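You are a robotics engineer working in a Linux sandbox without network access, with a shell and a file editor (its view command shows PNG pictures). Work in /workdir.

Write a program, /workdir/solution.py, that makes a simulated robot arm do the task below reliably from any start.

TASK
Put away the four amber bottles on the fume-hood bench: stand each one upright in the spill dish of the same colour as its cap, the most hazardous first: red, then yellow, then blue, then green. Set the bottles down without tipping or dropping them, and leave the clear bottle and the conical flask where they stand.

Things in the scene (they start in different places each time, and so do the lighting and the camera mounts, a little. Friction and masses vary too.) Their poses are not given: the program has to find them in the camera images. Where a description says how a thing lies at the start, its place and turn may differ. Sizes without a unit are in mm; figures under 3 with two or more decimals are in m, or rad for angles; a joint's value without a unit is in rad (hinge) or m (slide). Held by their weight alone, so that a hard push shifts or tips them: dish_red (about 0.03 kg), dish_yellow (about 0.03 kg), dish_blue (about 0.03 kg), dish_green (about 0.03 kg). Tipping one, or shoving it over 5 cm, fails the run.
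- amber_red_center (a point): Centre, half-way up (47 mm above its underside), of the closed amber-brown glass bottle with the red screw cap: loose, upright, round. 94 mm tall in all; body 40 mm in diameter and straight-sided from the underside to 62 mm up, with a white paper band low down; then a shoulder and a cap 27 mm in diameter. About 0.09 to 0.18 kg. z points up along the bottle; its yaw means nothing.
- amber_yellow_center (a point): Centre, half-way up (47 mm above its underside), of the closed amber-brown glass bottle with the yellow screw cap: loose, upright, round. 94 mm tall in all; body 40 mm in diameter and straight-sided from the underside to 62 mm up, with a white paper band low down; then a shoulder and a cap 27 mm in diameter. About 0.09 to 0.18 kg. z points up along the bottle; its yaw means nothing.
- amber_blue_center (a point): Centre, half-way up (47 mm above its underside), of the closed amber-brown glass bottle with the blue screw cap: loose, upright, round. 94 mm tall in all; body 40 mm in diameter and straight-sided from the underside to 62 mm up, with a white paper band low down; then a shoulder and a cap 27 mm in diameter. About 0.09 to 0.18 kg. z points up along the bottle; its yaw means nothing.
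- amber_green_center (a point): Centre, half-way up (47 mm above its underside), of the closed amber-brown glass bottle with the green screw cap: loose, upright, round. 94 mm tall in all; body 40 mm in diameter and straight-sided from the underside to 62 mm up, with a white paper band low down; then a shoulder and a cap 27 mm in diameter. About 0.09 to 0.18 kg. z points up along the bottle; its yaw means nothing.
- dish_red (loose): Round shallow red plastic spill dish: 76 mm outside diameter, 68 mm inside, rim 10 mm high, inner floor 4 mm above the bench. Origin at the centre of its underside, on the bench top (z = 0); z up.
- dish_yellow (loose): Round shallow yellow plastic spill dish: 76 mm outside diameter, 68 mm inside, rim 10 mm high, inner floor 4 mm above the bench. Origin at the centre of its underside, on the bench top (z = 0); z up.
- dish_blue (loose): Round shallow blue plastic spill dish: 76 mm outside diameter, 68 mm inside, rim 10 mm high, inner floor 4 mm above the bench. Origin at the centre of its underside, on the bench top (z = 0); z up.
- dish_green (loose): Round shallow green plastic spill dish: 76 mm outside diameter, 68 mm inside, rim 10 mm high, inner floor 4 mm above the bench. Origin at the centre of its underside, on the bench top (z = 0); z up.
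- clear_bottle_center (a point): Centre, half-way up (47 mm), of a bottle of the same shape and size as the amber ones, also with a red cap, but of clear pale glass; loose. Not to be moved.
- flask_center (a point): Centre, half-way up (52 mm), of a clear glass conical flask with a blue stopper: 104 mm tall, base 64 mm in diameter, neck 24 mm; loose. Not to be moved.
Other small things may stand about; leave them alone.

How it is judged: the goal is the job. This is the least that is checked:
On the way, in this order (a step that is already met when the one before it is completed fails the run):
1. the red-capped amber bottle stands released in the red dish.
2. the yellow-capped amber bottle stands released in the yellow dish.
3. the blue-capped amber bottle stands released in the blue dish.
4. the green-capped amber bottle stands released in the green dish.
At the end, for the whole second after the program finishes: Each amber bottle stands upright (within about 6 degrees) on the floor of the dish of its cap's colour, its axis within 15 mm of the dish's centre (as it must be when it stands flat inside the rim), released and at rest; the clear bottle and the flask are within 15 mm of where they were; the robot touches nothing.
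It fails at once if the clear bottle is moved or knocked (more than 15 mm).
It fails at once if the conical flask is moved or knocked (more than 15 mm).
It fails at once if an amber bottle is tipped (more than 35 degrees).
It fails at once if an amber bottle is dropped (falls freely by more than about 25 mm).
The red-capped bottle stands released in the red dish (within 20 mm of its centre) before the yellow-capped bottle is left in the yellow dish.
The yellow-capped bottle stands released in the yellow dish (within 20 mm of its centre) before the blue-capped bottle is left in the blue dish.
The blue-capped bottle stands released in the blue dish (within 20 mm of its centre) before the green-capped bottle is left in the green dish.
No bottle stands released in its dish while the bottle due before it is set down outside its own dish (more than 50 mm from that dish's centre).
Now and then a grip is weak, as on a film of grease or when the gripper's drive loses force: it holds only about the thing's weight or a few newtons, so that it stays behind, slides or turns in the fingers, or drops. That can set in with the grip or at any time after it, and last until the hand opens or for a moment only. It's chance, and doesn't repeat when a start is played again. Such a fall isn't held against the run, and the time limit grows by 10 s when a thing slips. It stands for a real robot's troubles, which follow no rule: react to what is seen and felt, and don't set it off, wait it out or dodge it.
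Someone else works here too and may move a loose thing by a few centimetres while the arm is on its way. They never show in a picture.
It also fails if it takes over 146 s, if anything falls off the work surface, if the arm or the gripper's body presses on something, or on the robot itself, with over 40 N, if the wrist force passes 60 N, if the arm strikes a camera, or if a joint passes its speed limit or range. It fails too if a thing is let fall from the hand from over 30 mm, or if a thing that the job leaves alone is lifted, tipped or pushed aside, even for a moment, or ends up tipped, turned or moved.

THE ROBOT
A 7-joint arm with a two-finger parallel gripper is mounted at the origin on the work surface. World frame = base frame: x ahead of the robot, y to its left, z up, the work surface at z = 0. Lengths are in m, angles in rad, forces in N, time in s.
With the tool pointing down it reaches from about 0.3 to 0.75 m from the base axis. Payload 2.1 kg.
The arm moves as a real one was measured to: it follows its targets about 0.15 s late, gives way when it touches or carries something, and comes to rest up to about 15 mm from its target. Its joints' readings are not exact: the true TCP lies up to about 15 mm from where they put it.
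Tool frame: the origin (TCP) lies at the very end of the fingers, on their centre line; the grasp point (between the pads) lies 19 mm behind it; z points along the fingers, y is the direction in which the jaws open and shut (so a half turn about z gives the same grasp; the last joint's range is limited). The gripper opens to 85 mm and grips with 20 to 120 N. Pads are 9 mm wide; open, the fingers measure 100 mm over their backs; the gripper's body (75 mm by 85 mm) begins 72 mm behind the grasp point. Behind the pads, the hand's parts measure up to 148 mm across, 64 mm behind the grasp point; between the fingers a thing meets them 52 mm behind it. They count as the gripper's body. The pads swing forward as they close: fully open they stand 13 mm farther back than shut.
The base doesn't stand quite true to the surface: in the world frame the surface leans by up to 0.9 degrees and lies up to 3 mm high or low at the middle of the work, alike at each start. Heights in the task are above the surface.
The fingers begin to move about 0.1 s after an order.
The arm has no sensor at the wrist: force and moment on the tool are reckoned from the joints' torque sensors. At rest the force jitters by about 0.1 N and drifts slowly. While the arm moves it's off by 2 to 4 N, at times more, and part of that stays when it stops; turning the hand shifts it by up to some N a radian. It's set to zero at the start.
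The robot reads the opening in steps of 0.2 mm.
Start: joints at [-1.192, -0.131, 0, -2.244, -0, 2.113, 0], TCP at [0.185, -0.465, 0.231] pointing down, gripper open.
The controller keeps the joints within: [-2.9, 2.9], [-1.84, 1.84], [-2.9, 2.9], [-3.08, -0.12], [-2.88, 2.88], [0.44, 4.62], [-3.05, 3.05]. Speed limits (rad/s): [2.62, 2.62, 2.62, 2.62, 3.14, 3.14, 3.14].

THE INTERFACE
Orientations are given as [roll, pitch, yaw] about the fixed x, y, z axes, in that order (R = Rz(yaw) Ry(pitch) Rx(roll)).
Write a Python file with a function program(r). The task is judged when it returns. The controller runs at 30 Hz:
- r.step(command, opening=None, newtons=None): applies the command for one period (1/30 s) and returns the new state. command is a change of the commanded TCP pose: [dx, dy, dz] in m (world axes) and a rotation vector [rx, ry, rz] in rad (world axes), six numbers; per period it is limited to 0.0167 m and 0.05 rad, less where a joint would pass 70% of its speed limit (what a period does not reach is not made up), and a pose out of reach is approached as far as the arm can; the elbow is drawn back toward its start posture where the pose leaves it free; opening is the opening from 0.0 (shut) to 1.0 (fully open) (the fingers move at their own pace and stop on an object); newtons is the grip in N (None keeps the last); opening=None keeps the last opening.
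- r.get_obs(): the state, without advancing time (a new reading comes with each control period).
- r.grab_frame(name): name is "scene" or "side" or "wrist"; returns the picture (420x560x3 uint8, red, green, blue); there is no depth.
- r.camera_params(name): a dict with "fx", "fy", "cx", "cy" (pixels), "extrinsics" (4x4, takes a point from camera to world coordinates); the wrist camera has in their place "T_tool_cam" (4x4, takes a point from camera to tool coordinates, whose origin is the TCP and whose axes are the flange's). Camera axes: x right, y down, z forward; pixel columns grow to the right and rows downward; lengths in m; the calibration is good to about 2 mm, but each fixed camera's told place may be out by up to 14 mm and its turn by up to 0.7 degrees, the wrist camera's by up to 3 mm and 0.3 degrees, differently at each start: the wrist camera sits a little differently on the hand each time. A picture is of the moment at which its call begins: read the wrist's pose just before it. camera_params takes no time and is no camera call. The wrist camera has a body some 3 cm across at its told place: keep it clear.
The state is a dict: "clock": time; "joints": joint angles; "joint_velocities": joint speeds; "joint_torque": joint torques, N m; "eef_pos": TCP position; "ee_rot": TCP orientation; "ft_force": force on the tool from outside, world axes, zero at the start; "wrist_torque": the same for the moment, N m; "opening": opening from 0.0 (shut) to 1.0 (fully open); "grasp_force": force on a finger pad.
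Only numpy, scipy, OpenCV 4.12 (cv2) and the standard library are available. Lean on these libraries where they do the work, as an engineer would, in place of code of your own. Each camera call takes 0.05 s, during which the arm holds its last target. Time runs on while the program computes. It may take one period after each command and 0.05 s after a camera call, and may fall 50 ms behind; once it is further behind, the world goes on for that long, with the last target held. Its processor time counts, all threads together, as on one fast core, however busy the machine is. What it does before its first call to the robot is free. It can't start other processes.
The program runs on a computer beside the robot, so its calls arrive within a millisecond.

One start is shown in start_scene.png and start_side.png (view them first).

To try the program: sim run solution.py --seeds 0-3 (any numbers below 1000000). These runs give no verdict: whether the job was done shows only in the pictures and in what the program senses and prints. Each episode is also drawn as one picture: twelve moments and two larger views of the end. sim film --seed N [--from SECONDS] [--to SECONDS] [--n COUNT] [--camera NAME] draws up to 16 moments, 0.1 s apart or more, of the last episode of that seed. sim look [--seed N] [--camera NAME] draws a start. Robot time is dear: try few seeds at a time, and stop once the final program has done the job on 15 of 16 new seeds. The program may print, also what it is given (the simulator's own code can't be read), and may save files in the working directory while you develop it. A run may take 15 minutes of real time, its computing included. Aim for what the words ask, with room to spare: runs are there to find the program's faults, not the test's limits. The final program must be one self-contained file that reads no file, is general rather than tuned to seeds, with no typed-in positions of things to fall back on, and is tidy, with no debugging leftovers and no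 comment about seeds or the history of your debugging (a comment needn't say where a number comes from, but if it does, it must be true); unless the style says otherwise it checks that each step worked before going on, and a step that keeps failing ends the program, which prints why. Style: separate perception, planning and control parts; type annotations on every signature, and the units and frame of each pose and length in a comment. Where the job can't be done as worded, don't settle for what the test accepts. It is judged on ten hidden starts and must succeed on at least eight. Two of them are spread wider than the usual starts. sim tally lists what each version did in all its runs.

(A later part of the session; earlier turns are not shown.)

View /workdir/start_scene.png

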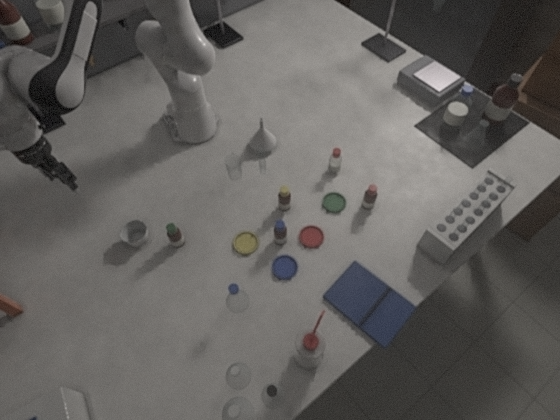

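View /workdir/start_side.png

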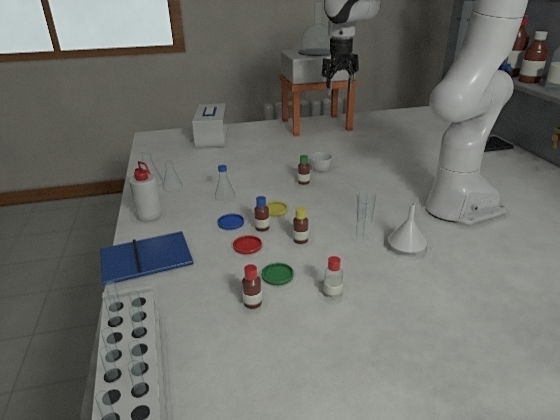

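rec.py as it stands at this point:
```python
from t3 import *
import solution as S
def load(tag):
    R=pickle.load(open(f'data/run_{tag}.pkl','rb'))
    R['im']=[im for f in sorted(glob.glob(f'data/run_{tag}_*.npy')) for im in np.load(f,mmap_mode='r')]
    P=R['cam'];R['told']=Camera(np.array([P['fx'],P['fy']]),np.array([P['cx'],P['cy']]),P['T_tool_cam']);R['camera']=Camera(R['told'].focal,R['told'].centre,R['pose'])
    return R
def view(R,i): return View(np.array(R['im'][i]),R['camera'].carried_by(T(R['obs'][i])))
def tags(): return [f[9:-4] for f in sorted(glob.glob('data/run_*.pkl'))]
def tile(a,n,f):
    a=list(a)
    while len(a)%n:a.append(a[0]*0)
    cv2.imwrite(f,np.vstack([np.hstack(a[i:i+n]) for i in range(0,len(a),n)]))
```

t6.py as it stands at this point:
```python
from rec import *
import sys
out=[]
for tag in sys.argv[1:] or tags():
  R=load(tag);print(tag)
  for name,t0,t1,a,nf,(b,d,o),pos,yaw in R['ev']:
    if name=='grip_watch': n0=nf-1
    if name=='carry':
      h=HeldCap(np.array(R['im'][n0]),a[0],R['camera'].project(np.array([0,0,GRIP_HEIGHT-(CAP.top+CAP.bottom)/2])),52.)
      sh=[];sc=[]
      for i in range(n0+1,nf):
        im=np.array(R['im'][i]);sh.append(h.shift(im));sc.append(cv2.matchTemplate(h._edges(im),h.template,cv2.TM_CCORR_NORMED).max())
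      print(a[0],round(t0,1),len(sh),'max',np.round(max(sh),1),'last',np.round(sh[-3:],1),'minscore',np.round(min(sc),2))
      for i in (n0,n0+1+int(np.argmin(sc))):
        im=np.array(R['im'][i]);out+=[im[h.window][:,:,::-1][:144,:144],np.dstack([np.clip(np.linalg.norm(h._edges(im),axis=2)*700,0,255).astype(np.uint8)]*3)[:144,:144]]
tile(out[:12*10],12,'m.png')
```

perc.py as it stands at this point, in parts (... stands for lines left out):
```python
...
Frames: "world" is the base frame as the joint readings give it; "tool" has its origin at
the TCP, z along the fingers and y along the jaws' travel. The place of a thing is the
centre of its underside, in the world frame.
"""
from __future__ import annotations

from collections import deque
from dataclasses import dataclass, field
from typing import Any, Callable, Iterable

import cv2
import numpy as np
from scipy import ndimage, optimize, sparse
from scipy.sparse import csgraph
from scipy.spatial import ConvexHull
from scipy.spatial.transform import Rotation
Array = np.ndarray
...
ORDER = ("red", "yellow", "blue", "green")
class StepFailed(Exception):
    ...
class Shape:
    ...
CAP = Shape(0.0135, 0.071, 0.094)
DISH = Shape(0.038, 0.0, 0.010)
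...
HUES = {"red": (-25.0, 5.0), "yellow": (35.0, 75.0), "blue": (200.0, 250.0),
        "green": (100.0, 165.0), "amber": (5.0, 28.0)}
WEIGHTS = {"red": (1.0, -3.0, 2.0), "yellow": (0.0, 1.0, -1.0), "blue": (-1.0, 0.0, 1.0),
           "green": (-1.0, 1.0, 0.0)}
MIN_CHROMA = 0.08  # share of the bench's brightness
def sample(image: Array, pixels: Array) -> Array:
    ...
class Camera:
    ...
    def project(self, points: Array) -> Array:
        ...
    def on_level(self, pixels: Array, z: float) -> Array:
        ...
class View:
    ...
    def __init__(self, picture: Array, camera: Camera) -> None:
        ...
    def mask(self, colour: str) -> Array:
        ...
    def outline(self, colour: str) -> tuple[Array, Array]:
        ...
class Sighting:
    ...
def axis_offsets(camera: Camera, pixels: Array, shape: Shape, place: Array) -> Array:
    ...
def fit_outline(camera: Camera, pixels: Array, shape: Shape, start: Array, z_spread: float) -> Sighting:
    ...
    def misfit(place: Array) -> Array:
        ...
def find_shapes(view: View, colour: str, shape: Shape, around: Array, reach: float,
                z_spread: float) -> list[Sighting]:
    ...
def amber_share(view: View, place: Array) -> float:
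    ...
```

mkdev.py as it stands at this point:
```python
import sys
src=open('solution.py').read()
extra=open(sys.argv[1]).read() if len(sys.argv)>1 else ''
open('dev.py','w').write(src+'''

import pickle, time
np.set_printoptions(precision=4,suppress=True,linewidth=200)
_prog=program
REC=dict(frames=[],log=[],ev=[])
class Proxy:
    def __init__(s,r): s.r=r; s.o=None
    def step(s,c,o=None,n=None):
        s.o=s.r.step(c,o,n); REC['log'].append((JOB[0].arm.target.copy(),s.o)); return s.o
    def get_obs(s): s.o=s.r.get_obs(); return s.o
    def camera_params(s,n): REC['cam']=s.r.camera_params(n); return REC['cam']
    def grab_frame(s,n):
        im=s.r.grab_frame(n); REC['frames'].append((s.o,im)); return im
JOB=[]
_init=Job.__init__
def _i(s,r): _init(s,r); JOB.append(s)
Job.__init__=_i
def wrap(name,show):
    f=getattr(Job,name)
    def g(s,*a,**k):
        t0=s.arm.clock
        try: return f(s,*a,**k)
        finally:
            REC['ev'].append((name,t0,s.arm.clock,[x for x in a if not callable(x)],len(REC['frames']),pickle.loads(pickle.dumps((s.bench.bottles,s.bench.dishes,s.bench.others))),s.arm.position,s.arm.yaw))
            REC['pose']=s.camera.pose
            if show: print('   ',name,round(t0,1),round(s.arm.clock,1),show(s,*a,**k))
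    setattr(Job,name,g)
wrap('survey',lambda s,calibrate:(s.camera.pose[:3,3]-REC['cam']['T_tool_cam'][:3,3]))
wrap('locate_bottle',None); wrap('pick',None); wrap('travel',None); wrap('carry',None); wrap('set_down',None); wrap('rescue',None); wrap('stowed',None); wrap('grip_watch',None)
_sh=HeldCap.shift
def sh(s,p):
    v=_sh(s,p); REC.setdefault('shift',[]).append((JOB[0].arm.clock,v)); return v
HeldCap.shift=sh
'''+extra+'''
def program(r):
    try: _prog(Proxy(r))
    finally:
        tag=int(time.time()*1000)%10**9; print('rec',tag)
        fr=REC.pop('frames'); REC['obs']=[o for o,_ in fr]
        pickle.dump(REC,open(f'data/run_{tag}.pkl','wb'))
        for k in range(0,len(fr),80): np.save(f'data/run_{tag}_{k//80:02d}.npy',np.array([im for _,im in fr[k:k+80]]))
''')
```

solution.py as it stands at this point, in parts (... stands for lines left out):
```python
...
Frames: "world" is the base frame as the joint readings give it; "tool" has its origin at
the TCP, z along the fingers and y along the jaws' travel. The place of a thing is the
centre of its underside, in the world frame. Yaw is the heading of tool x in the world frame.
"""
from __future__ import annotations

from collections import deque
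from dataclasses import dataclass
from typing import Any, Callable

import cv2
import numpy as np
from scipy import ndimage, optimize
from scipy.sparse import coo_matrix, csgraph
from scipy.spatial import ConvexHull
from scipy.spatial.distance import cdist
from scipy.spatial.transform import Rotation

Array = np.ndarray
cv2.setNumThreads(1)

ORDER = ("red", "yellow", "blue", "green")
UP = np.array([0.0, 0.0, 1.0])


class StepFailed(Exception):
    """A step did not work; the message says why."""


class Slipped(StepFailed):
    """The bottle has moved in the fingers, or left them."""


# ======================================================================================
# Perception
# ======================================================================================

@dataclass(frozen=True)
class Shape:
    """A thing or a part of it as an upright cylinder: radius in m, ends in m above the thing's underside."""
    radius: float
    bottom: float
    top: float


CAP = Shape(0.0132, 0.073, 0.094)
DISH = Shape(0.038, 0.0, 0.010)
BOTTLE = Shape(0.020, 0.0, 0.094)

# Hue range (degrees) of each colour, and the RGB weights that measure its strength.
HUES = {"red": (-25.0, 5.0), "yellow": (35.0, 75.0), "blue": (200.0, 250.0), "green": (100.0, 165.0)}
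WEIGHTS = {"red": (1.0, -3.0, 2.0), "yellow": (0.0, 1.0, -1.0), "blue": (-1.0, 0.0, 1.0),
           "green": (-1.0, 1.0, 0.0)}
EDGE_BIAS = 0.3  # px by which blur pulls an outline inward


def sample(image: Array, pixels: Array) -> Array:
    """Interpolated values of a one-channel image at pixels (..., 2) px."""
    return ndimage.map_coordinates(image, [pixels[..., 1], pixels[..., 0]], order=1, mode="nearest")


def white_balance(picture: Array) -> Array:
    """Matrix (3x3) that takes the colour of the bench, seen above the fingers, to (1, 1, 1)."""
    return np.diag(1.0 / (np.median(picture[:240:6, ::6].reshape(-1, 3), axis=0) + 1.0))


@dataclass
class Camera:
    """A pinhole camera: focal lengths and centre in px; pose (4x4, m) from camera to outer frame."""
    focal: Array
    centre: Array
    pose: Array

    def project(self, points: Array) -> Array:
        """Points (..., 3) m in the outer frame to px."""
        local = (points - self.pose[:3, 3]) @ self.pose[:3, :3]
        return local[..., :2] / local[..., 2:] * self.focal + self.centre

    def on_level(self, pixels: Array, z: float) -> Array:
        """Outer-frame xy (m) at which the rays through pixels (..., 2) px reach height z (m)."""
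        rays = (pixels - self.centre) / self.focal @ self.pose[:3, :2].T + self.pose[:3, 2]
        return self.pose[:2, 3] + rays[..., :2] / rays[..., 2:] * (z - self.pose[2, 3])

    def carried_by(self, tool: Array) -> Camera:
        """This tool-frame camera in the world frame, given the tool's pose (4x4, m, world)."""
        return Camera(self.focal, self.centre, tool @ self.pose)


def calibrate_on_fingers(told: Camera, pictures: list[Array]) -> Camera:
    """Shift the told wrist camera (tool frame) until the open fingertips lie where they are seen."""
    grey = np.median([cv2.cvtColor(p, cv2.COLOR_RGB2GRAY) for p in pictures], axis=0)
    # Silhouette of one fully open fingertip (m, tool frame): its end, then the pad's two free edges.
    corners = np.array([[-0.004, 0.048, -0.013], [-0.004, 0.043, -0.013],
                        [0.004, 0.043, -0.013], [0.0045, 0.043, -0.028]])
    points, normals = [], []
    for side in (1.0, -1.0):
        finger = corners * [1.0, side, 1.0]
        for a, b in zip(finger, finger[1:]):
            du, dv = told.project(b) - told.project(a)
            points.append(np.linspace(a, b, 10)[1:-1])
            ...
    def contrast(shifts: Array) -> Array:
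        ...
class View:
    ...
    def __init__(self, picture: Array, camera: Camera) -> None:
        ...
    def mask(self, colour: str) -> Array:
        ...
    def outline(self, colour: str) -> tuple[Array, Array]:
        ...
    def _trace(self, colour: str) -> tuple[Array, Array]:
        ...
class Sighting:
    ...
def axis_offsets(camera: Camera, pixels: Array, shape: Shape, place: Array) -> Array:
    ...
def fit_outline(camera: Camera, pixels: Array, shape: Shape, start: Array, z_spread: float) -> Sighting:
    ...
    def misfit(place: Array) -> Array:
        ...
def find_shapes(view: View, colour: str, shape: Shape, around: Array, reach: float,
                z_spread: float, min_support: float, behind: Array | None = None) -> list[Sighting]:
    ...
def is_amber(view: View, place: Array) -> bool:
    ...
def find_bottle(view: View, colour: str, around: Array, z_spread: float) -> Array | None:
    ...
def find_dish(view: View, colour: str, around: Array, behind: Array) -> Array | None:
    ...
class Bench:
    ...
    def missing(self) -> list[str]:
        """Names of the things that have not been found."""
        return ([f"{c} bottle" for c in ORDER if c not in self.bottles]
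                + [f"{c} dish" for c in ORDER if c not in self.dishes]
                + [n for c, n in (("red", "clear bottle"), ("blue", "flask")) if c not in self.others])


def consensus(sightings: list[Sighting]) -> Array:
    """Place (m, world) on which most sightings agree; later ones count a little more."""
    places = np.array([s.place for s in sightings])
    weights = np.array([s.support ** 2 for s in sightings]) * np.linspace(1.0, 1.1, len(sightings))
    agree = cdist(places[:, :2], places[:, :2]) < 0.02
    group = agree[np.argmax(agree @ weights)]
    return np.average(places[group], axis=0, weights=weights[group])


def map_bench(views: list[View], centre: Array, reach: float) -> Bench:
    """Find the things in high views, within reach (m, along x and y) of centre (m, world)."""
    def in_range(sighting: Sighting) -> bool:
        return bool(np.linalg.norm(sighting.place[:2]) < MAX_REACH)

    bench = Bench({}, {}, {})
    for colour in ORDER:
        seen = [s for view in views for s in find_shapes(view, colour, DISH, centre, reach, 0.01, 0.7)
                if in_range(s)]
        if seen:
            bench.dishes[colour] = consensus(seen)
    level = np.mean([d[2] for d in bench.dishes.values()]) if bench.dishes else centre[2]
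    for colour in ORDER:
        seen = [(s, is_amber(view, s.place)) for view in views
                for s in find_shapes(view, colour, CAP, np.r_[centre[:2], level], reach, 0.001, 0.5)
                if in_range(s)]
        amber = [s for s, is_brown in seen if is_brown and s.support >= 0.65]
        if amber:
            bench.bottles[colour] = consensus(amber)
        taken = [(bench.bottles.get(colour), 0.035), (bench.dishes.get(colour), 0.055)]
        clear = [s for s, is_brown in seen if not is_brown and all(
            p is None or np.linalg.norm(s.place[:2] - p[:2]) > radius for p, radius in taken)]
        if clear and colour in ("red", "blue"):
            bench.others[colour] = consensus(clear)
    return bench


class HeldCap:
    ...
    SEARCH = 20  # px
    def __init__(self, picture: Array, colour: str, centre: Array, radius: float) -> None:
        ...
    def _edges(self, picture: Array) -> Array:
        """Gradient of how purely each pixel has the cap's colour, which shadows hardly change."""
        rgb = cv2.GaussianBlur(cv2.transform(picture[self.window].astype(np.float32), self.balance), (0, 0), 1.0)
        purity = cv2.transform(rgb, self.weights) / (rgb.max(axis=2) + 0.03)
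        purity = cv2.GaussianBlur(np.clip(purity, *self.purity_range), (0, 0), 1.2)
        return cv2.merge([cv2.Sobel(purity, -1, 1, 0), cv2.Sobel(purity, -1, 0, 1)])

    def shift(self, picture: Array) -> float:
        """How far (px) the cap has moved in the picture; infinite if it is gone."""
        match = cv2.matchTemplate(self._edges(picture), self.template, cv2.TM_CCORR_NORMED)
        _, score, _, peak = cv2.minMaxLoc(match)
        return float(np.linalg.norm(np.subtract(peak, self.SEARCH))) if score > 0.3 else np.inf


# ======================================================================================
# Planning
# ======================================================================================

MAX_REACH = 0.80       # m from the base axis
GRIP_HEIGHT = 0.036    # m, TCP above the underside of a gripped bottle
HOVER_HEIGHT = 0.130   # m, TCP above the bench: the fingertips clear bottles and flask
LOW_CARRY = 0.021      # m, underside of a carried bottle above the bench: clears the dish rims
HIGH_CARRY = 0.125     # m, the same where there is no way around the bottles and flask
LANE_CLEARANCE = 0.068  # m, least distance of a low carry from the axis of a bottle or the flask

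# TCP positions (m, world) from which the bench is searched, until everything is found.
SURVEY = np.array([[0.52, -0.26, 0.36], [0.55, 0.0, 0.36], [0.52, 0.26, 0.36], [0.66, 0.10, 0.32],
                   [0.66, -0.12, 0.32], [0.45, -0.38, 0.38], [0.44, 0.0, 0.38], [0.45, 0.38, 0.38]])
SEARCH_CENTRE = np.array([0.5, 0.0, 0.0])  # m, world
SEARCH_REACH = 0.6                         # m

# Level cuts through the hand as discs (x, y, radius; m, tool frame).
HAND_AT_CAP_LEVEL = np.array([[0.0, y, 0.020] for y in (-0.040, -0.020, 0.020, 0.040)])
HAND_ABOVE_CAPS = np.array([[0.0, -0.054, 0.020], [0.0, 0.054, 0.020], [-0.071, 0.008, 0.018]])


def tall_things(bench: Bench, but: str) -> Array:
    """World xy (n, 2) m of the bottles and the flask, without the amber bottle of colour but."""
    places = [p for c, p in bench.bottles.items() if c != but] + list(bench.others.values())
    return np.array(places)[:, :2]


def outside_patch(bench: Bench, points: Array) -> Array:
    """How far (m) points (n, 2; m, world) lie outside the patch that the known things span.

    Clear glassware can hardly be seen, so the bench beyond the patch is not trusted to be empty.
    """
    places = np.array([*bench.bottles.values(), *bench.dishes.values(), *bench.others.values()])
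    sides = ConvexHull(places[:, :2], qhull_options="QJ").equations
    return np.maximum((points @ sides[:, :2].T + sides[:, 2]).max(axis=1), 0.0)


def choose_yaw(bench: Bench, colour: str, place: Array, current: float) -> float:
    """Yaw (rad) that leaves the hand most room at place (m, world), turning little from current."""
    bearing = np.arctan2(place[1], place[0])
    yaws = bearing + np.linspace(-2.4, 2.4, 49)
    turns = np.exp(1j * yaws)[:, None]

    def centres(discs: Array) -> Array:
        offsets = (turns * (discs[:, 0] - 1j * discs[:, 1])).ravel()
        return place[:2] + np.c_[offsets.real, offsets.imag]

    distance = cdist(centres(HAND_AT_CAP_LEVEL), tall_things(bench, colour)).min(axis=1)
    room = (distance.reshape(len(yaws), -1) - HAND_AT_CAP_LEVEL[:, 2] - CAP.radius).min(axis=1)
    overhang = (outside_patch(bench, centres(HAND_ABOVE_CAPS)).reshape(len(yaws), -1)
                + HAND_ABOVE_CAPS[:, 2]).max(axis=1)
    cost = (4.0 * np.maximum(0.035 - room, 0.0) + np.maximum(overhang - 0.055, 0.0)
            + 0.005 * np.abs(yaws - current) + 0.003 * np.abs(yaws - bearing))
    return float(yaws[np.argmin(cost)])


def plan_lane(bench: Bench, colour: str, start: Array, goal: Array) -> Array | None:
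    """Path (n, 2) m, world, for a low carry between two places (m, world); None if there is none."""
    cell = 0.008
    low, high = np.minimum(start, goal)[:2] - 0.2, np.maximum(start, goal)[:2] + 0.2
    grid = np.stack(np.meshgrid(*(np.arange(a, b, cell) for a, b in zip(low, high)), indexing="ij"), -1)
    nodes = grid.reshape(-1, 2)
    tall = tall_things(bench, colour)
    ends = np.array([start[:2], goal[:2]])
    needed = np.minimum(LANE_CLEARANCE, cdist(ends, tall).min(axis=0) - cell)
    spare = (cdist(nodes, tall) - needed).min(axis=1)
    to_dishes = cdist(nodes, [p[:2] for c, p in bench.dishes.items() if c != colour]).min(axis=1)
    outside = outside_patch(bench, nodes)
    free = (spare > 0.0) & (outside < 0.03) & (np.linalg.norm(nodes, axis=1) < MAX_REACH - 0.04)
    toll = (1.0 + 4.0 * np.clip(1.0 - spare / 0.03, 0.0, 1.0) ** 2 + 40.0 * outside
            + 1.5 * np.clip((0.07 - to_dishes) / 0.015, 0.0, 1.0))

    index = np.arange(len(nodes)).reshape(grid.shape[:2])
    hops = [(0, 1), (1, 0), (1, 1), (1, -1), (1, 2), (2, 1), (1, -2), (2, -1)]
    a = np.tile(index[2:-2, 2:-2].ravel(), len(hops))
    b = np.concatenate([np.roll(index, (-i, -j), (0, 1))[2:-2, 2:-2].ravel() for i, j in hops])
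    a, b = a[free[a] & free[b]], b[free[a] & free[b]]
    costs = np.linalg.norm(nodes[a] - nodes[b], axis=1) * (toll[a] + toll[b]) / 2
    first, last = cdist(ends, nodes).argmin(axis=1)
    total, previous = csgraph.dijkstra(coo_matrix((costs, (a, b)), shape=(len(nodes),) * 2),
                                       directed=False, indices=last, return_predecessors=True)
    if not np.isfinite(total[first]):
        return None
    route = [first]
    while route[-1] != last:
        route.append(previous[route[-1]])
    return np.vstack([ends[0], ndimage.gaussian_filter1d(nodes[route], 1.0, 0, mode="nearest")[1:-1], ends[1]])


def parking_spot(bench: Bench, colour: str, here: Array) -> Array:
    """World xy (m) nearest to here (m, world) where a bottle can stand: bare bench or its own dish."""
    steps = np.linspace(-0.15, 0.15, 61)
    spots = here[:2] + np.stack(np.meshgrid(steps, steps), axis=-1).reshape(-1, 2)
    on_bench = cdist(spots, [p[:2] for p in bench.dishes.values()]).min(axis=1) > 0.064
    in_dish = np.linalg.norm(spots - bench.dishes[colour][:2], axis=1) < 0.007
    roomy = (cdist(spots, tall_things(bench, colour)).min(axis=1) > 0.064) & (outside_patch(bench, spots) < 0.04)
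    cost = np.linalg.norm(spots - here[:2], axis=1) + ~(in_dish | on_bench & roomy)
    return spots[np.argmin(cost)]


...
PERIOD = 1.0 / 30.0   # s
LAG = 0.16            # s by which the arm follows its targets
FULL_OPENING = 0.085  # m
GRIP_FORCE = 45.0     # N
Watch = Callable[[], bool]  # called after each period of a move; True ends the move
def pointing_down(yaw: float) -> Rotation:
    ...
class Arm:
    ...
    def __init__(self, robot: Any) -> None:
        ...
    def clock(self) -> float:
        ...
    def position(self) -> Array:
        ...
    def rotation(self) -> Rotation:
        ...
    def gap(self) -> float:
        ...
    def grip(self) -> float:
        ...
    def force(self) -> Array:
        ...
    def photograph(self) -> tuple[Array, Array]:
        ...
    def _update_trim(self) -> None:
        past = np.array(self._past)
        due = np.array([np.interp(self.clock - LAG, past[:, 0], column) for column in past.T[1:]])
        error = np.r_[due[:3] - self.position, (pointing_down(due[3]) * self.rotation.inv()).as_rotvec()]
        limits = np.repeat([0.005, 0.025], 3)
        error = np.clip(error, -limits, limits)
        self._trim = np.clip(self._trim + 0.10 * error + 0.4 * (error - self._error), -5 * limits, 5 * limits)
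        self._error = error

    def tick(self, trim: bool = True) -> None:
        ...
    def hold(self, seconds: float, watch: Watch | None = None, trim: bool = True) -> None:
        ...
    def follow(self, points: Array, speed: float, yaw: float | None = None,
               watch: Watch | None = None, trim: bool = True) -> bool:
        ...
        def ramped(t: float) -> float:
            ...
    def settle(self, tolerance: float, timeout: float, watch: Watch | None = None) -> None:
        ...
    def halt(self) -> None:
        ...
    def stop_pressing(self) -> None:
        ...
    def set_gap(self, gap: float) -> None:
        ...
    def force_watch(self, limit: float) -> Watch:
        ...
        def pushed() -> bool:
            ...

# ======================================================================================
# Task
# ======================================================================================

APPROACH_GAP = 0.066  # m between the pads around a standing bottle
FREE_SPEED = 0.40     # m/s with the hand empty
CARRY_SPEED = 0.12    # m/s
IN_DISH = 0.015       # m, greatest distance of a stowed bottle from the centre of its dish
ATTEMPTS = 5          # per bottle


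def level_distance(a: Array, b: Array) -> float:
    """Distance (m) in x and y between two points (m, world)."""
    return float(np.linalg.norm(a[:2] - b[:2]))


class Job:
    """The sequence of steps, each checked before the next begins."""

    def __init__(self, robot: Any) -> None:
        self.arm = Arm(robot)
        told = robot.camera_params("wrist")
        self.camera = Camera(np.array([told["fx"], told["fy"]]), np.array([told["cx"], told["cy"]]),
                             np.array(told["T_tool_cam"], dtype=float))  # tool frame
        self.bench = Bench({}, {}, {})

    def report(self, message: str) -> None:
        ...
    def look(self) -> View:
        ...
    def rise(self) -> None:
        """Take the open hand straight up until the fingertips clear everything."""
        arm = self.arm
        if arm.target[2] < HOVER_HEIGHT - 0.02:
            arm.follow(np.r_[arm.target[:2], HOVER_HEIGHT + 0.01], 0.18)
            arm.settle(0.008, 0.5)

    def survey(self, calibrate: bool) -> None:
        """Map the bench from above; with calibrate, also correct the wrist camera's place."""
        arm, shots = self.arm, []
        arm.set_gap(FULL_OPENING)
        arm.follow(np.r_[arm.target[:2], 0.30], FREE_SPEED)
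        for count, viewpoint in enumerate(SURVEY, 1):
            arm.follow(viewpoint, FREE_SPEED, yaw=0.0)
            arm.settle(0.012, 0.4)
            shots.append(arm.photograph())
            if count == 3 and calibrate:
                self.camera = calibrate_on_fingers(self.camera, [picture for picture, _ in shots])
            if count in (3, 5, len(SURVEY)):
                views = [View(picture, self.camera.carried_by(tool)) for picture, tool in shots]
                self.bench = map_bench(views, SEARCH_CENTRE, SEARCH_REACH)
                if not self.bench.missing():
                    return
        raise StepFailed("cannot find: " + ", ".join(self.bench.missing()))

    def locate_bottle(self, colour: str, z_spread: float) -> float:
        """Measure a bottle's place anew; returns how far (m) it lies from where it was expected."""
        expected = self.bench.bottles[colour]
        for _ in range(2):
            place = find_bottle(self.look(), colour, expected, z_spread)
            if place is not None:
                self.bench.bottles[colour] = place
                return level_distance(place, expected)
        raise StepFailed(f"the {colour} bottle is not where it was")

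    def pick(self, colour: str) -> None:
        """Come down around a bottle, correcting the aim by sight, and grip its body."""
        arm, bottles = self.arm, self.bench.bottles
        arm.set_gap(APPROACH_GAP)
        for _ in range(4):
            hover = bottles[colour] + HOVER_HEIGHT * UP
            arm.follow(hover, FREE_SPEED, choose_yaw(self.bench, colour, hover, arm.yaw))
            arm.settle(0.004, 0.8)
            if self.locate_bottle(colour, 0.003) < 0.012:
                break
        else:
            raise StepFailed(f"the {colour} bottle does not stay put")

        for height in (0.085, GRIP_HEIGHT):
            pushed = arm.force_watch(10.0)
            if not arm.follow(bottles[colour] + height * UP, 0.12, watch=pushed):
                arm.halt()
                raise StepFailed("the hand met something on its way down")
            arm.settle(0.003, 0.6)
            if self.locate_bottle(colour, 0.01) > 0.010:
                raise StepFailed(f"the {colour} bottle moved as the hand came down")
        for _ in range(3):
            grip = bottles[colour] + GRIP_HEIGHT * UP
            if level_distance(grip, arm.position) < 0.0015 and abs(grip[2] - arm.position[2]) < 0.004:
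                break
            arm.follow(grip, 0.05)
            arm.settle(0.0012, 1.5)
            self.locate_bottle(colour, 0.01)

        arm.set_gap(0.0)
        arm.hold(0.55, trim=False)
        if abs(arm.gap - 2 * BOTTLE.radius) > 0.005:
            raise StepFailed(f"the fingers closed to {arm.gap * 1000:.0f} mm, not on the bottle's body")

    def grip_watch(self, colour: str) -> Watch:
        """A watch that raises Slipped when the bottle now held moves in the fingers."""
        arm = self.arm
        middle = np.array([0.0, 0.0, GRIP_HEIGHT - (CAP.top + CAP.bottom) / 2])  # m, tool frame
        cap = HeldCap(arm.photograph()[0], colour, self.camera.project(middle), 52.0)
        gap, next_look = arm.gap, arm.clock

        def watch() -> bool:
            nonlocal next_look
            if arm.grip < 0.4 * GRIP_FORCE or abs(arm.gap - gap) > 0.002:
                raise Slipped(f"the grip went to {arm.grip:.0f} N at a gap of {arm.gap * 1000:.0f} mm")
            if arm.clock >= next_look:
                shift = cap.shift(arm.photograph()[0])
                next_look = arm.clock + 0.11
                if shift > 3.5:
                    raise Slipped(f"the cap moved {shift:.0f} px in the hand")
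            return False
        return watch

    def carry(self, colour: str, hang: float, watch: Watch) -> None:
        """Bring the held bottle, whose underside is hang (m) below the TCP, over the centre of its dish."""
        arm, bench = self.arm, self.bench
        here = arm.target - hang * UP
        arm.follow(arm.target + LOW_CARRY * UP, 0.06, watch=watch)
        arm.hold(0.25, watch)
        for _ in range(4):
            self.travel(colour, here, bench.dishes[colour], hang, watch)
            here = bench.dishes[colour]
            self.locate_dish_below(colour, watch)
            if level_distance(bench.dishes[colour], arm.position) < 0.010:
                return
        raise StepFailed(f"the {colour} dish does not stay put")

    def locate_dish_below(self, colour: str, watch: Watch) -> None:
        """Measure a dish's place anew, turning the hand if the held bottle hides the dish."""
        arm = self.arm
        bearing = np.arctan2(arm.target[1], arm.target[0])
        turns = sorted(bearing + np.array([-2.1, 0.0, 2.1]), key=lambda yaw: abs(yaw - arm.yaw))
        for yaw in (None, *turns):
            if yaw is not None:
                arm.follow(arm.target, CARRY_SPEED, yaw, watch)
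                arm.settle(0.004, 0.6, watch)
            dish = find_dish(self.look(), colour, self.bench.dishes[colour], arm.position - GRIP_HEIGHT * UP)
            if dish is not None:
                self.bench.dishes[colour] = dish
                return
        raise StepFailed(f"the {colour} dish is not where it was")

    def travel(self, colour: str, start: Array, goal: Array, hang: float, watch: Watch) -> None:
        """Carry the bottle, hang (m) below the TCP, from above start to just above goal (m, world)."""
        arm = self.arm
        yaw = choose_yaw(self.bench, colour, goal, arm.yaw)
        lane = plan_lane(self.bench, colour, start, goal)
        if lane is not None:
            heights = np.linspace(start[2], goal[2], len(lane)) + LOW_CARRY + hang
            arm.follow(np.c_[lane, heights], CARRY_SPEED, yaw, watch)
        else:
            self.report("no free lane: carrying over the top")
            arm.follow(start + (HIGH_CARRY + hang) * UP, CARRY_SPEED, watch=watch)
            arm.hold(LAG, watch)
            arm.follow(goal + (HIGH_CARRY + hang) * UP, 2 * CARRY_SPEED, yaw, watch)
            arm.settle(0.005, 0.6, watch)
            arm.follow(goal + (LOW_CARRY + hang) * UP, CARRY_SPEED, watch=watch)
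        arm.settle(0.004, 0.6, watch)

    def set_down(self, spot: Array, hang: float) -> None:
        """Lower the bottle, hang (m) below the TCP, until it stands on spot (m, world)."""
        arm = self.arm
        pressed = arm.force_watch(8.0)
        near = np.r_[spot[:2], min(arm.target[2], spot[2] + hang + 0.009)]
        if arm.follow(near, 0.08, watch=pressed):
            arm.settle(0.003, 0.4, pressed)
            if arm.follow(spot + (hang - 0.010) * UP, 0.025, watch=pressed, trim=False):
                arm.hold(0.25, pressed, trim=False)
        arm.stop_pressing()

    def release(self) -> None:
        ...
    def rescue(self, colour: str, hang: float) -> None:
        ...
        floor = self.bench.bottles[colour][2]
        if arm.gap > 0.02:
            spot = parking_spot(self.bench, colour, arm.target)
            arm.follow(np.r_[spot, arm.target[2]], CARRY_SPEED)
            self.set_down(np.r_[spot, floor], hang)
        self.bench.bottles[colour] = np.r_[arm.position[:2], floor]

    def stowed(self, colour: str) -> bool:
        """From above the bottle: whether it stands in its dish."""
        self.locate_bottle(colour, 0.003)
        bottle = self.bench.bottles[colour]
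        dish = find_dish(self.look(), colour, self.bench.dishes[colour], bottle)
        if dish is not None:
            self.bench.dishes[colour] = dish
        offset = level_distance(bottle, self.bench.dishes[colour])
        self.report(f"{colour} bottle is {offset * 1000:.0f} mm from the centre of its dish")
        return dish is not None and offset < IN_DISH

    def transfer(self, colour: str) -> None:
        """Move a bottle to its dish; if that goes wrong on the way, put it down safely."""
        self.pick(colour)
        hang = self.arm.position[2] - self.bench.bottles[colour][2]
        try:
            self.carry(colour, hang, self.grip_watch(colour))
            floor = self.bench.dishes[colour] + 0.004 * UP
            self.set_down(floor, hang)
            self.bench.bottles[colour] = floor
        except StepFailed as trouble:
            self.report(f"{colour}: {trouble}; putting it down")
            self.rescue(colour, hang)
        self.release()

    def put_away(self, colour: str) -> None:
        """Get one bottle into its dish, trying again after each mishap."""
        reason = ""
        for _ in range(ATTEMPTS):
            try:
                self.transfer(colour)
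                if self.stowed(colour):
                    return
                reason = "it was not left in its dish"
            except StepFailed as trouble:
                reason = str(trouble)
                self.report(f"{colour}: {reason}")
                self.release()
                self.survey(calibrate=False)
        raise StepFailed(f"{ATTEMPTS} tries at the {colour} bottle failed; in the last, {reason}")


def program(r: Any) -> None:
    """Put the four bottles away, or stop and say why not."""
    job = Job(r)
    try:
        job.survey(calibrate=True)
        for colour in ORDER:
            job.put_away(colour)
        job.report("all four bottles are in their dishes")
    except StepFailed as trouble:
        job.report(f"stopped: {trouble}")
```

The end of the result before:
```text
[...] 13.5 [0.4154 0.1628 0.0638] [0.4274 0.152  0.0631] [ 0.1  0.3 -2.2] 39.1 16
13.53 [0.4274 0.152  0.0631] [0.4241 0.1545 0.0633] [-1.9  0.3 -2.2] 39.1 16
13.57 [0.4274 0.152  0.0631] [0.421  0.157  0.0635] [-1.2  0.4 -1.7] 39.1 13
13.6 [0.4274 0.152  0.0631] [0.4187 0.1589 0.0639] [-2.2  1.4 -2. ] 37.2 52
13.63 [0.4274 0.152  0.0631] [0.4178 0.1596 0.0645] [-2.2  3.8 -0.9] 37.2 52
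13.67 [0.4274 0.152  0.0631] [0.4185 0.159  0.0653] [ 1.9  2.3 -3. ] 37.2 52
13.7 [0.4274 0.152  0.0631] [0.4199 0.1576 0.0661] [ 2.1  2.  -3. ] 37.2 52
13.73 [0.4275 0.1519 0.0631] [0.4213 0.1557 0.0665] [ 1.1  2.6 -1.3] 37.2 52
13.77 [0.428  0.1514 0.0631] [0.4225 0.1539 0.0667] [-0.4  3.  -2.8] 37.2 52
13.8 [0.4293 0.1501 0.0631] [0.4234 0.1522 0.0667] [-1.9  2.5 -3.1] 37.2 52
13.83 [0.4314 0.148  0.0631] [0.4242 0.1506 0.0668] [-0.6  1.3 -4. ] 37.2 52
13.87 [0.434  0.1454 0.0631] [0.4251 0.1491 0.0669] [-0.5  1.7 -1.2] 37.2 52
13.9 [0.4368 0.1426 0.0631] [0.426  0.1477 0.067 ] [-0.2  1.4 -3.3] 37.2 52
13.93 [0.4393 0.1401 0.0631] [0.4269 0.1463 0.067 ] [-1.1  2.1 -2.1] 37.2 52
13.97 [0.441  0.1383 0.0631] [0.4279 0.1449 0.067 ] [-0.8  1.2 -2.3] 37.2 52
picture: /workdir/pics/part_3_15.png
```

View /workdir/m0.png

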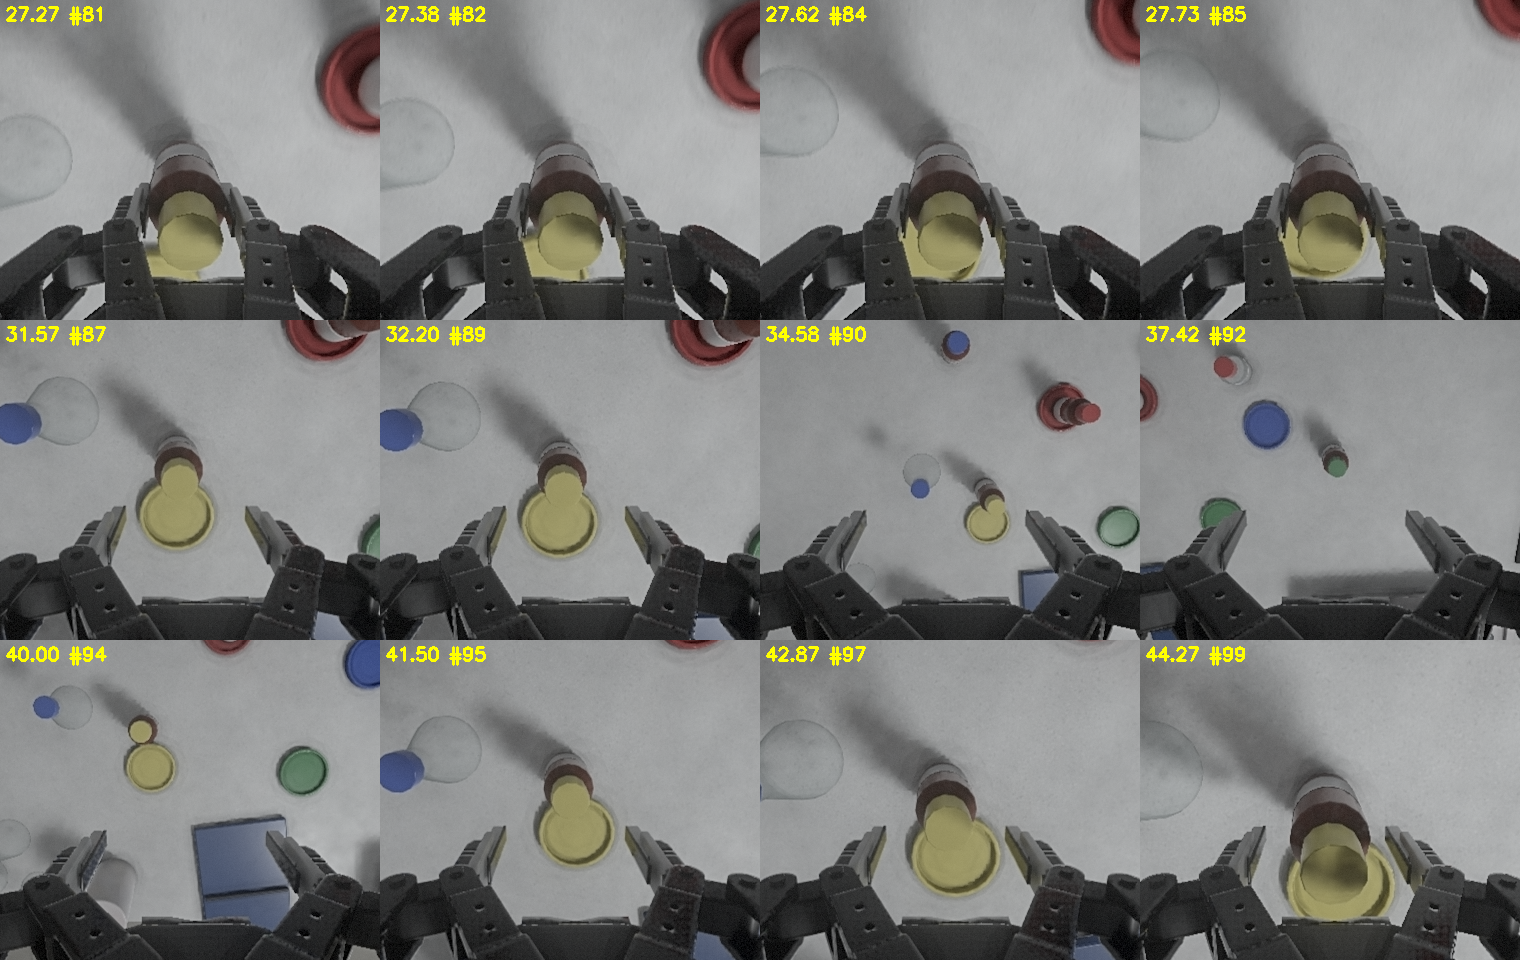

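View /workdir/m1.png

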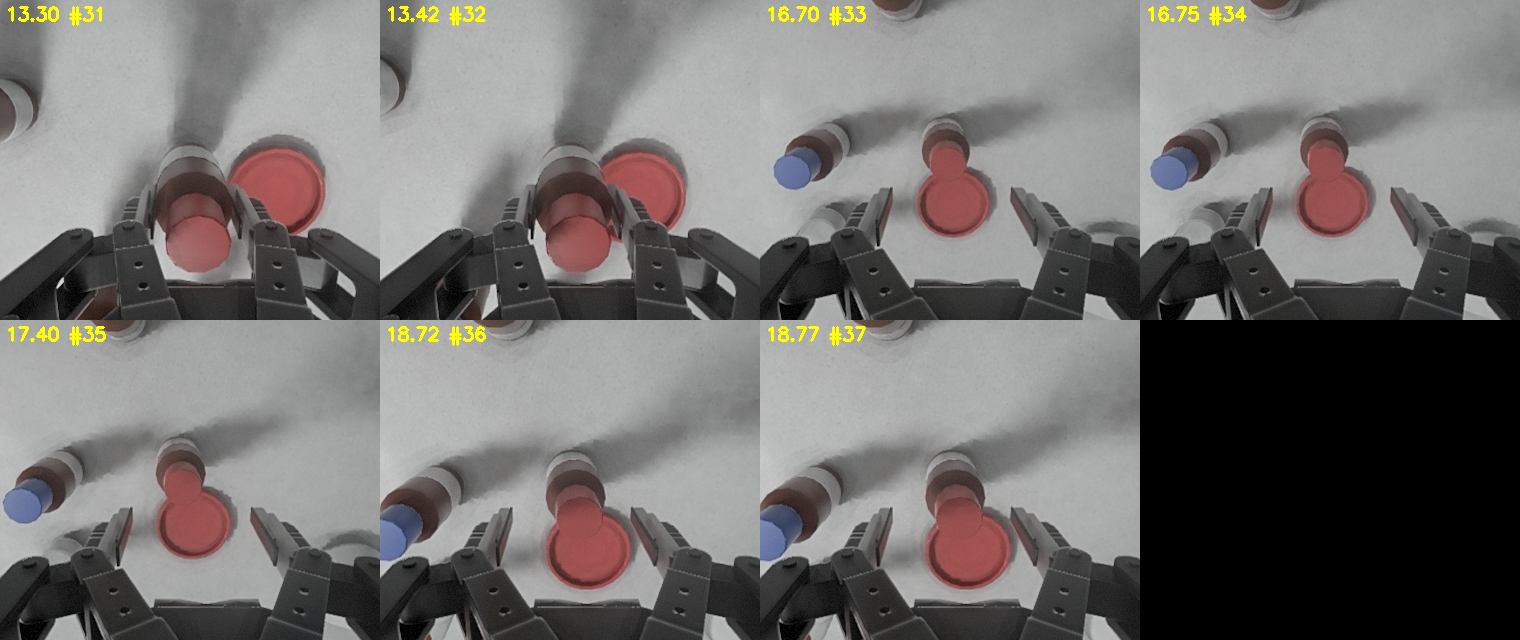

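```bash
cd /workdir; python3 - <<'E'
s=open('solution.py').read()
def rep(a,b,n=1):
    global s
    assert s.count(a)>=1,a
    s=s.replace(a,b)
def between(a,b,new):
    global s
    i=s.index(a);j=s.index(b,i);s=s[:i]+new+s[j:]
rep("import dataclass\n","import dataclass, field\n")
between("@dataclass\nclass Bench","def consensus",'''@dataclass
class Bench:
    """Places (m, world) of the things on the bench."""
    bottles: dict[str, Array] = field(default_factory=dict)  # by cap colour
    dishes: dict[str, Array] = field(default_factory=dict)   # by colour
    others: dict[str, Array] = field(default_factory=dict)   # clear bottle ("red"), flask ("blue")
    vacated: list[Array] = field(default_factory=list)       # where bottles have stood

    def groups(self) -> tuple[dict[str, Array], ...]:
        """Bottles, dishes and others."""
        return self.bottles, self.dishes, self.others

    def missing(self) -> list[str]:
        """Names of the things that have not been found."""
        return ([f"{c} bottle" for c in ORDER if c not in self.bottles]
                + [f"{c} dish" for c in ORDER if c not in self.dishes]
                + [n for c, n in (("red", "clear bottle"), ("blue", "flask")) if c not in self.others])

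    def align_to(self, close: Bench) -> None:
        """Shift this map onto a partial one made from close by, which errors of tilt displace less."""
        shifts = [seen[c][:2] - known[c][:2] for known, seen in zip(self.groups(), close.groups())
                  for c in seen if level_distance(seen[c], known[c]) < 0.018]
        if shifts:
            for group in self.groups():
                for place in group.values():
                    place[:2] += np.median(shifts, axis=0)


''')
rep("Bench({}, {}, {})","Bench()")
between("def level_distance","class Job","")
rep('''class StepFailed(Exception):''','''def level_distance(a: Array, b: Array) -> float:
    """Distance (m) in x and y between two points (m, world)."""
    return float(np.linalg.norm(a[:2] - b[:2]))


class StepFailed(Exception):''')
rep('''

class Slipped(StepFailed):
    """The bottle has moved in the fingers, or left them."""
''','')
rep("raise Slipped(","raise StepFailed(")
rep("raises Slipped when","raises StepFailed when")
rep('''MAX_REACH = 0.80       # m from the base axis
''','')
rep('''UP = np.array([0.0, 0.0, 1.0])
''','''UP = np.array([0.0, 0.0, 1.0])
MAX_REACH = 0.81  # m from the base axis; nothing farther belongs to the job
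''')
between('''    def shift(self, picture''','''# =====''','''    def has_moved(self, picture: Array) -> bool:
        """Whether the cap is gone, or fits clearly better somewhere else than where it was gripped."""
        match = cv2.matchTemplate(self._edges(picture), self.template, cv2.TM_CCORR_NORMED)
        in_place = match[self.SEARCH - 1:self.SEARCH + 2, self.SEARCH - 1:self.SEARCH + 2].max()
        return bool(in_place < max(0.15, 0.65 * match.max()))


''')
between("GRIP_HEIGHT = 0.036","# TCP positions",'''GRIP_HEIGHT = 0.036     # m, TCP above the underside of a gripped bottle
HOVER_HEIGHT = 0.140    # m, TCP above the bench: the fingertips clear bottles and flask
LOW_CARRY = 0.021       # m, underside of a carried bottle above the bench: clears the dish rims
HIGH_CARRY = 0.130      # m, the same where there is no way around the bottles and flask
LANE_CLEARANCE = 0.070  # m, least distance of a low carry from the axis of a bottle or the flask

''')
rep("*bench.others.values()])\n    sides","*bench.others.values(), *bench.vacated])\n    sides")
rep('''def choose_yaw(bench: Bench, colour: str, place: Array, current: float) -> float:
    """Yaw (rad) that leaves the hand most room at place (m, world), turning little from current."""
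''','''def choose_yaw(bench: Bench, colour: str, place: Array, current: float, blind: list[float]) -> float:
    """Yaw (rad) that leaves the hand room at place (m, world) and turns it little from current (rad).

    It keeps away from the blind yaws (rad), from which the cap could not be made out, and
    from those that put the dish of the cap's colour behind the cap in the picture.
    """
''')
rep('''    cost = (4.0 * np.maximum(0.035 - room, 0.0) + np.maximum(overhang - 0.055, 0.0)
            + 0.005 * np.abs(yaws - current) + 0.003 * np.abs(yaws - bearing))
''','''    cost = (4.0 * np.maximum(0.035 - room, 0.0) + 40.0 * np.maximum(0.010 - room, 0.0)
            + np.maximum(overhang - 0.055, 0.0)
            + 0.005 * np.abs(yaws - current) + 0.003 * np.abs(yaws - bearing))
    dish = bench.dishes[colour]
    if level_distance(dish, place) > DISH.radius:
        cost += 0.1 * (np.linalg.norm(centres(BEHIND_CAP) - dish[:2], axis=1) < DISH.radius + BEHIND_CAP[0, 2])
    for yaw in blind:
        cost += 0.1 * (np.cos(yaws - yaw) > 0.4)
''')
rep('''[-0.071, 0.008, 0.018]])
''','''[-0.071, 0.008, 0.018]])
# The piece of bench, as such a disc, that the camera sees behind a cap between the fingers.
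BEHIND_CAP = np.array([[0.055, 0.0, 0.036]])
''')
rep('''    free = (spare > 0.0) & (outside < 0.03) & (np.linalg.norm(nodes, axis=1) < MAX_REACH - 0.04)
    toll = (1.0 + 4.0 * np.clip(1.0 - spare / 0.03, 0.0, 1.0) ** 2 + 40.0 * outside
            + 1.5''','''    radius = np.linalg.norm(nodes, axis=1)
    free = (spare > 0.0) & (outside < 0.03) & (radius < max(0.75, *np.linalg.norm(ends, axis=1)) + cell)
    toll = (1.0 + 4.0 * np.clip(1.0 - spare / 0.03, 0.0, 1.0) ** 2
            + 40.0 * (outside + np.maximum(0.42 - radius, 0.0))
            + 1.5''')
rep('''def parking_spot(''','''def arch(start: Array, goal: Array) -> Array:
    """Path (n, 3) m, world, for the empty hand: the longer the way, the higher it runs in between."""
    points = np.linspace(start, goal, 16)
    crest = HOVER_HEIGHT + min(0.35 * level_distance(start, goal), 0.12)
    points[:, 2] += max(crest - points[:, 2].mean(), 0.0) * np.sin(np.linspace(0.0, np.pi, len(points)))
    return points[1:]


def parking_spot(''')
rep("-5 * limits, 5 * limits)","-12 * limits, 12 * limits)")
rep("CARRY_SPEED = 0.12 ","CARRY_SPEED = 0.10 ")
rep("ATTEMPTS = 5 ","ATTEMPTS = 6 ")
rep('''        self.bench = Bench()

    def report''','''        self.bench = Bench()
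        self.blind_yaws: list[float] = []  # rad; the present bottle's cap was not found from these

    def report''')
between("    def survey(","        for height in (0.085",'''    def survey(self, calibrate: bool) -> None:
        """Map the bench from above; with calibrate, also correct the wrist camera's place."""
        arm, shots = self.arm, []
        arm.set_gap(FULL_OPENING)
        arm.follow(np.r_[arm.target[:2], 0.30], FREE_SPEED)
        for count, viewpoint in enumerate(SURVEY, 1):
            arm.follow(viewpoint, FREE_SPEED, yaw=0.0)
            arm.settle(0.012, 0.4)
            shots.append(arm.photograph())
            if count == 3 and calibrate:
                self.camera = calibrate_on_fingers(self.camera, [picture for picture, _ in shots])
            if count in (3, 5, len(SURVEY)):
                views = [View(picture, self.camera.carried_by(tool)) for picture, tool in shots]
                bench = map_bench(views, SEARCH_CENTRE, SEARCH_REACH)
                if not bench.missing():
                    break
        else:
            raise StepFailed("cannot find: " + ", ".join(bench.missing()))
        landmark = bench.others["red"]
        arm.follow(landmark + (HOVER_HEIGHT + 0.01) * UP, FREE_SPEED)
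        arm.settle(0.008, 0.5)
        bench.align_to(map_bench([self.look()], landmark, 0.3))
        self.bench = bench

    def locate_bottle(self, colour: str, z_spread: float) -> float:
        """Measure a bottle's place anew, its height known to z_spread (m); returns the change (m)."""
        expected = self.bench.bottles[colour]
        for _ in range(2):
            place = find_bottle(self.look(), colour, expected, z_spread)
            if place is not None:
                self.bench.bottles[colour] = place
                return level_distance(place, expected)
        self.blind_yaws.append(self.arm.yaw)
        raise StepFailed("the bottle is not to be seen where it was")

    def hover(self, colour: str) -> None:
        """Bring the open hand over a bottle, following it if it has been moved."""
        arm = self.arm
        arm.set_gap(APPROACH_GAP)
        for _ in range(4):
            above = self.bench.bottles[colour] + HOVER_HEIGHT * UP
            yaw = choose_yaw(self.bench, colour, above, arm.yaw, self.blind_yaws)
            arm.follow(arch(arm.target, above), FREE_SPEED, yaw)
            arm.settle(0.004, 0.8)
            if self.locate_bottle(colour, 0.003) < 0.010:
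                return
        raise StepFailed("the bottle does not stay put")

    def pick(self, colour: str) -> None:
        """From above a bottle: come down around it, correcting the aim by sight, and grip its body."""
        arm, bottles = self.arm, self.bench.bottles
''')
rep('f"the {colour} bottle moved as','"the bottle moved as')
rep('f"the {colour} dish does not','"the dish does not')
rep('f"the {colour} dish is not where it was"','"the dish is not to be seen where it was"')
rep('''                shift = cap.shift(arm.photograph()[0])
                next_look = arm.clock + 0.11
                if shift > 3.5:
                    raise StepFailed(f"the cap moved {shift:.0f} px in the hand")
''','''                if cap.has_moved(arm.photograph()[0]):
                    raise StepFailed("the bottle moved in the fingers")
                next_look = arm.clock + 0.11
''')
rep("choose_yaw(self.bench, colour, goal, arm.yaw)","choose_yaw(self.bench, colour, goal, arm.yaw, [])")
rep("0.025, watch=pressed","0.02, watch=pressed")
between("    def stowed(","def program",'''    def stowed(self, colour: str) -> bool:
        """From above a bottle: whether it is seen to stand in its dish."""
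        bottle = self.bench.bottles[colour]
        if level_distance(bottle, self.bench.dishes[colour]) > DISH.radius:
            return False
        dish = find_dish(self.look(), colour, self.bench.dishes[colour], bottle)
        if dish is None:
            self.blind_yaws.append(self.arm.yaw)
            raise StepFailed("the dish is not to be seen under the bottle")
        self.bench.dishes[colour] = dish
        offset = level_distance(bottle, dish)
        self.report(f"{colour}: the bottle stands {offset * 1000:.0f} mm from the centre of its dish")
        return offset < IN_DISH

    def transfer(self, colour: str) -> None:
        """Move a bottle to its dish; if that goes wrong on the way, put it down safely."""
        self.pick(colour)
        self.bench.vacated.append(self.bench.bottles[colour])
        hang = self.arm.position[2] - self.bench.bottles[colour][2]
        try:
            self.carry(colour, hang, self.grip_watch(colour))
            floor = self.bench.dishes[colour] + DISH_FLOOR * UP
            self.set_down(floor, hang)
            self.bench.bottles[colour] = floor
        except StepFailed as trouble:
            self.report(f"{colour}: {trouble}; putting the bottle down")
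            self.rescue(colour, hang)
        self.release()

    def put_away(self, colour: str) -> None:
        """Get one bottle into its dish, trying again after each mishap."""
        self.blind_yaws.clear()
        reason, failures_running = "", 0
        for attempt in range(ATTEMPTS + 1):
            if failures_running == 2:
                self.survey(calibrate=False)
                self.blind_yaws.clear()
                failures_running = 0
            try:
                self.hover(colour)
                if self.stowed(colour):
                    return
                reason, failures_running = "the bottle is not in its dish", failures_running
                if attempt < ATTEMPTS:
                    self.transfer(colour)
                    failures_running = 0
            except StepFailed as trouble:
                reason, failures_running = str(trouble), failures_running + 1
                self.report(f"{colour}: {reason}")
                self.release()
        raise StepFailed(f"{ATTEMPTS} tries at the {colour} bottle failed; at the last, {reason}")


''')
rep('''reason, failures_running = "the bottle is not in its dish", failures_running''','''reason = "the bottle is not in its dish"''')
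rep('''IN_DISH = 0.015 ''','''DISH_FLOOR = 0.004    # m above the bench
IN_DISH = 0.015 ''')
open('solution.py','w').write(s)
m=open('mkdev.py').read()
i=m.index("_sh=HeldCap");j=m.index("'''+extra");m=m[:i]+m[j:]
open('mkdev.py','w').write(m)
E
cat > t6.py <<'E'
from rec import *
import sys
for tag in sys.argv[1:] or tags():
  R=load(tag);print(tag,end=': ')
  for name,t0,t1,a,nf,(b,d,o),pos,yaw in R['ev']:
    if name=='grip_watch': n0=nf-1
    if name=='carry':
      h=HeldCap(np.array(R['im'][n0]),a[0],R['camera'].project(np.array([0,0,GRIP_HEIGHT-(CAP.top+CAP.bottom)/2])),52.)
      rs=[];ins=[]
      for i in range(n0+1,nf):
        m=cv2.matchTemplate(h._edges(np.array(R['im'][i])),h.template,cv2.TM_CCORR_NORMED);ins.append(m[19:22,19:22].max());rs.append(ins[-1]/m.max())
      im=np.roll(np.array(R['im'][n0]),-5,0);m=cv2.matchTemplate(h._edges(im),h.template,cv2.TM_CCORR_NORMED)
      if rs: print(a[0],'%.2f %.2f (%.2f)'%(min(rs),min(ins),m[19:22,19:22].max()/m.max()),end=' | ')
  print()
E
python3 t6.py
```

```text
216586555: red 1.00 0.85 (0.56) | yellow 1.00 0.81 (0.63) | blue 0.40 0.27 (0.52) | blue 1.00 0.93 (0.51) | green 1.00 0.89 (0.54) | 
216623129: red 1.00 0.81 (0.60) | yellow 1.00 0.89 (0.65) | blue 1.00 0.66 (0.56) | green 1.00 0.59 (0.66) | green 1.00 0.78 (0.61) | 
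216684395: red 1.00 0.84 (0.56) | yellow 1.00 0.91 (0.60) | blue 1.00 0.88 (0.57) | green 1.00 0.91 (0.56) | 
217213437: red 1.00 0.78 (0.60) | yellow 1.00 0.82 (0.59) | blue 1.00 0.91 (0.54) | green 1.00 0.77 (0.57) | 
217231972: red 1.00 0.44 (0.62) | yellow 1.00 0.85 (0.67) | blue 1.00 0.83 (0.53) | green 1.00 0.90 (0.57) | 
217239756: red 1.00 0.71 (0.56) | yellow 1.00 0.85 (0.61) | blue 1.00 0.89 (0.56) | green 1.00 0.68 (0.63) | 
217315392: red 1.00 0.95 (0.56) | red 1.00 0.70 (0.56) | yellow 1.00 0.83 (0.60) | blue 1.00 0.92 (0.55) | green 1.00 0.90 (0.59) | 
217437034: red 0.96 0.50 (0.56) | red 1.00 0.56 (0.61) | yellow 1.00 0.86 (0.68) | blue 1.00 0.91 (0.59) | green 1.00 0.94 (0.59) | 
217458453: red 1.00 0.54 (0.48) | yellow 0.93 0.39 (0.66) |
```

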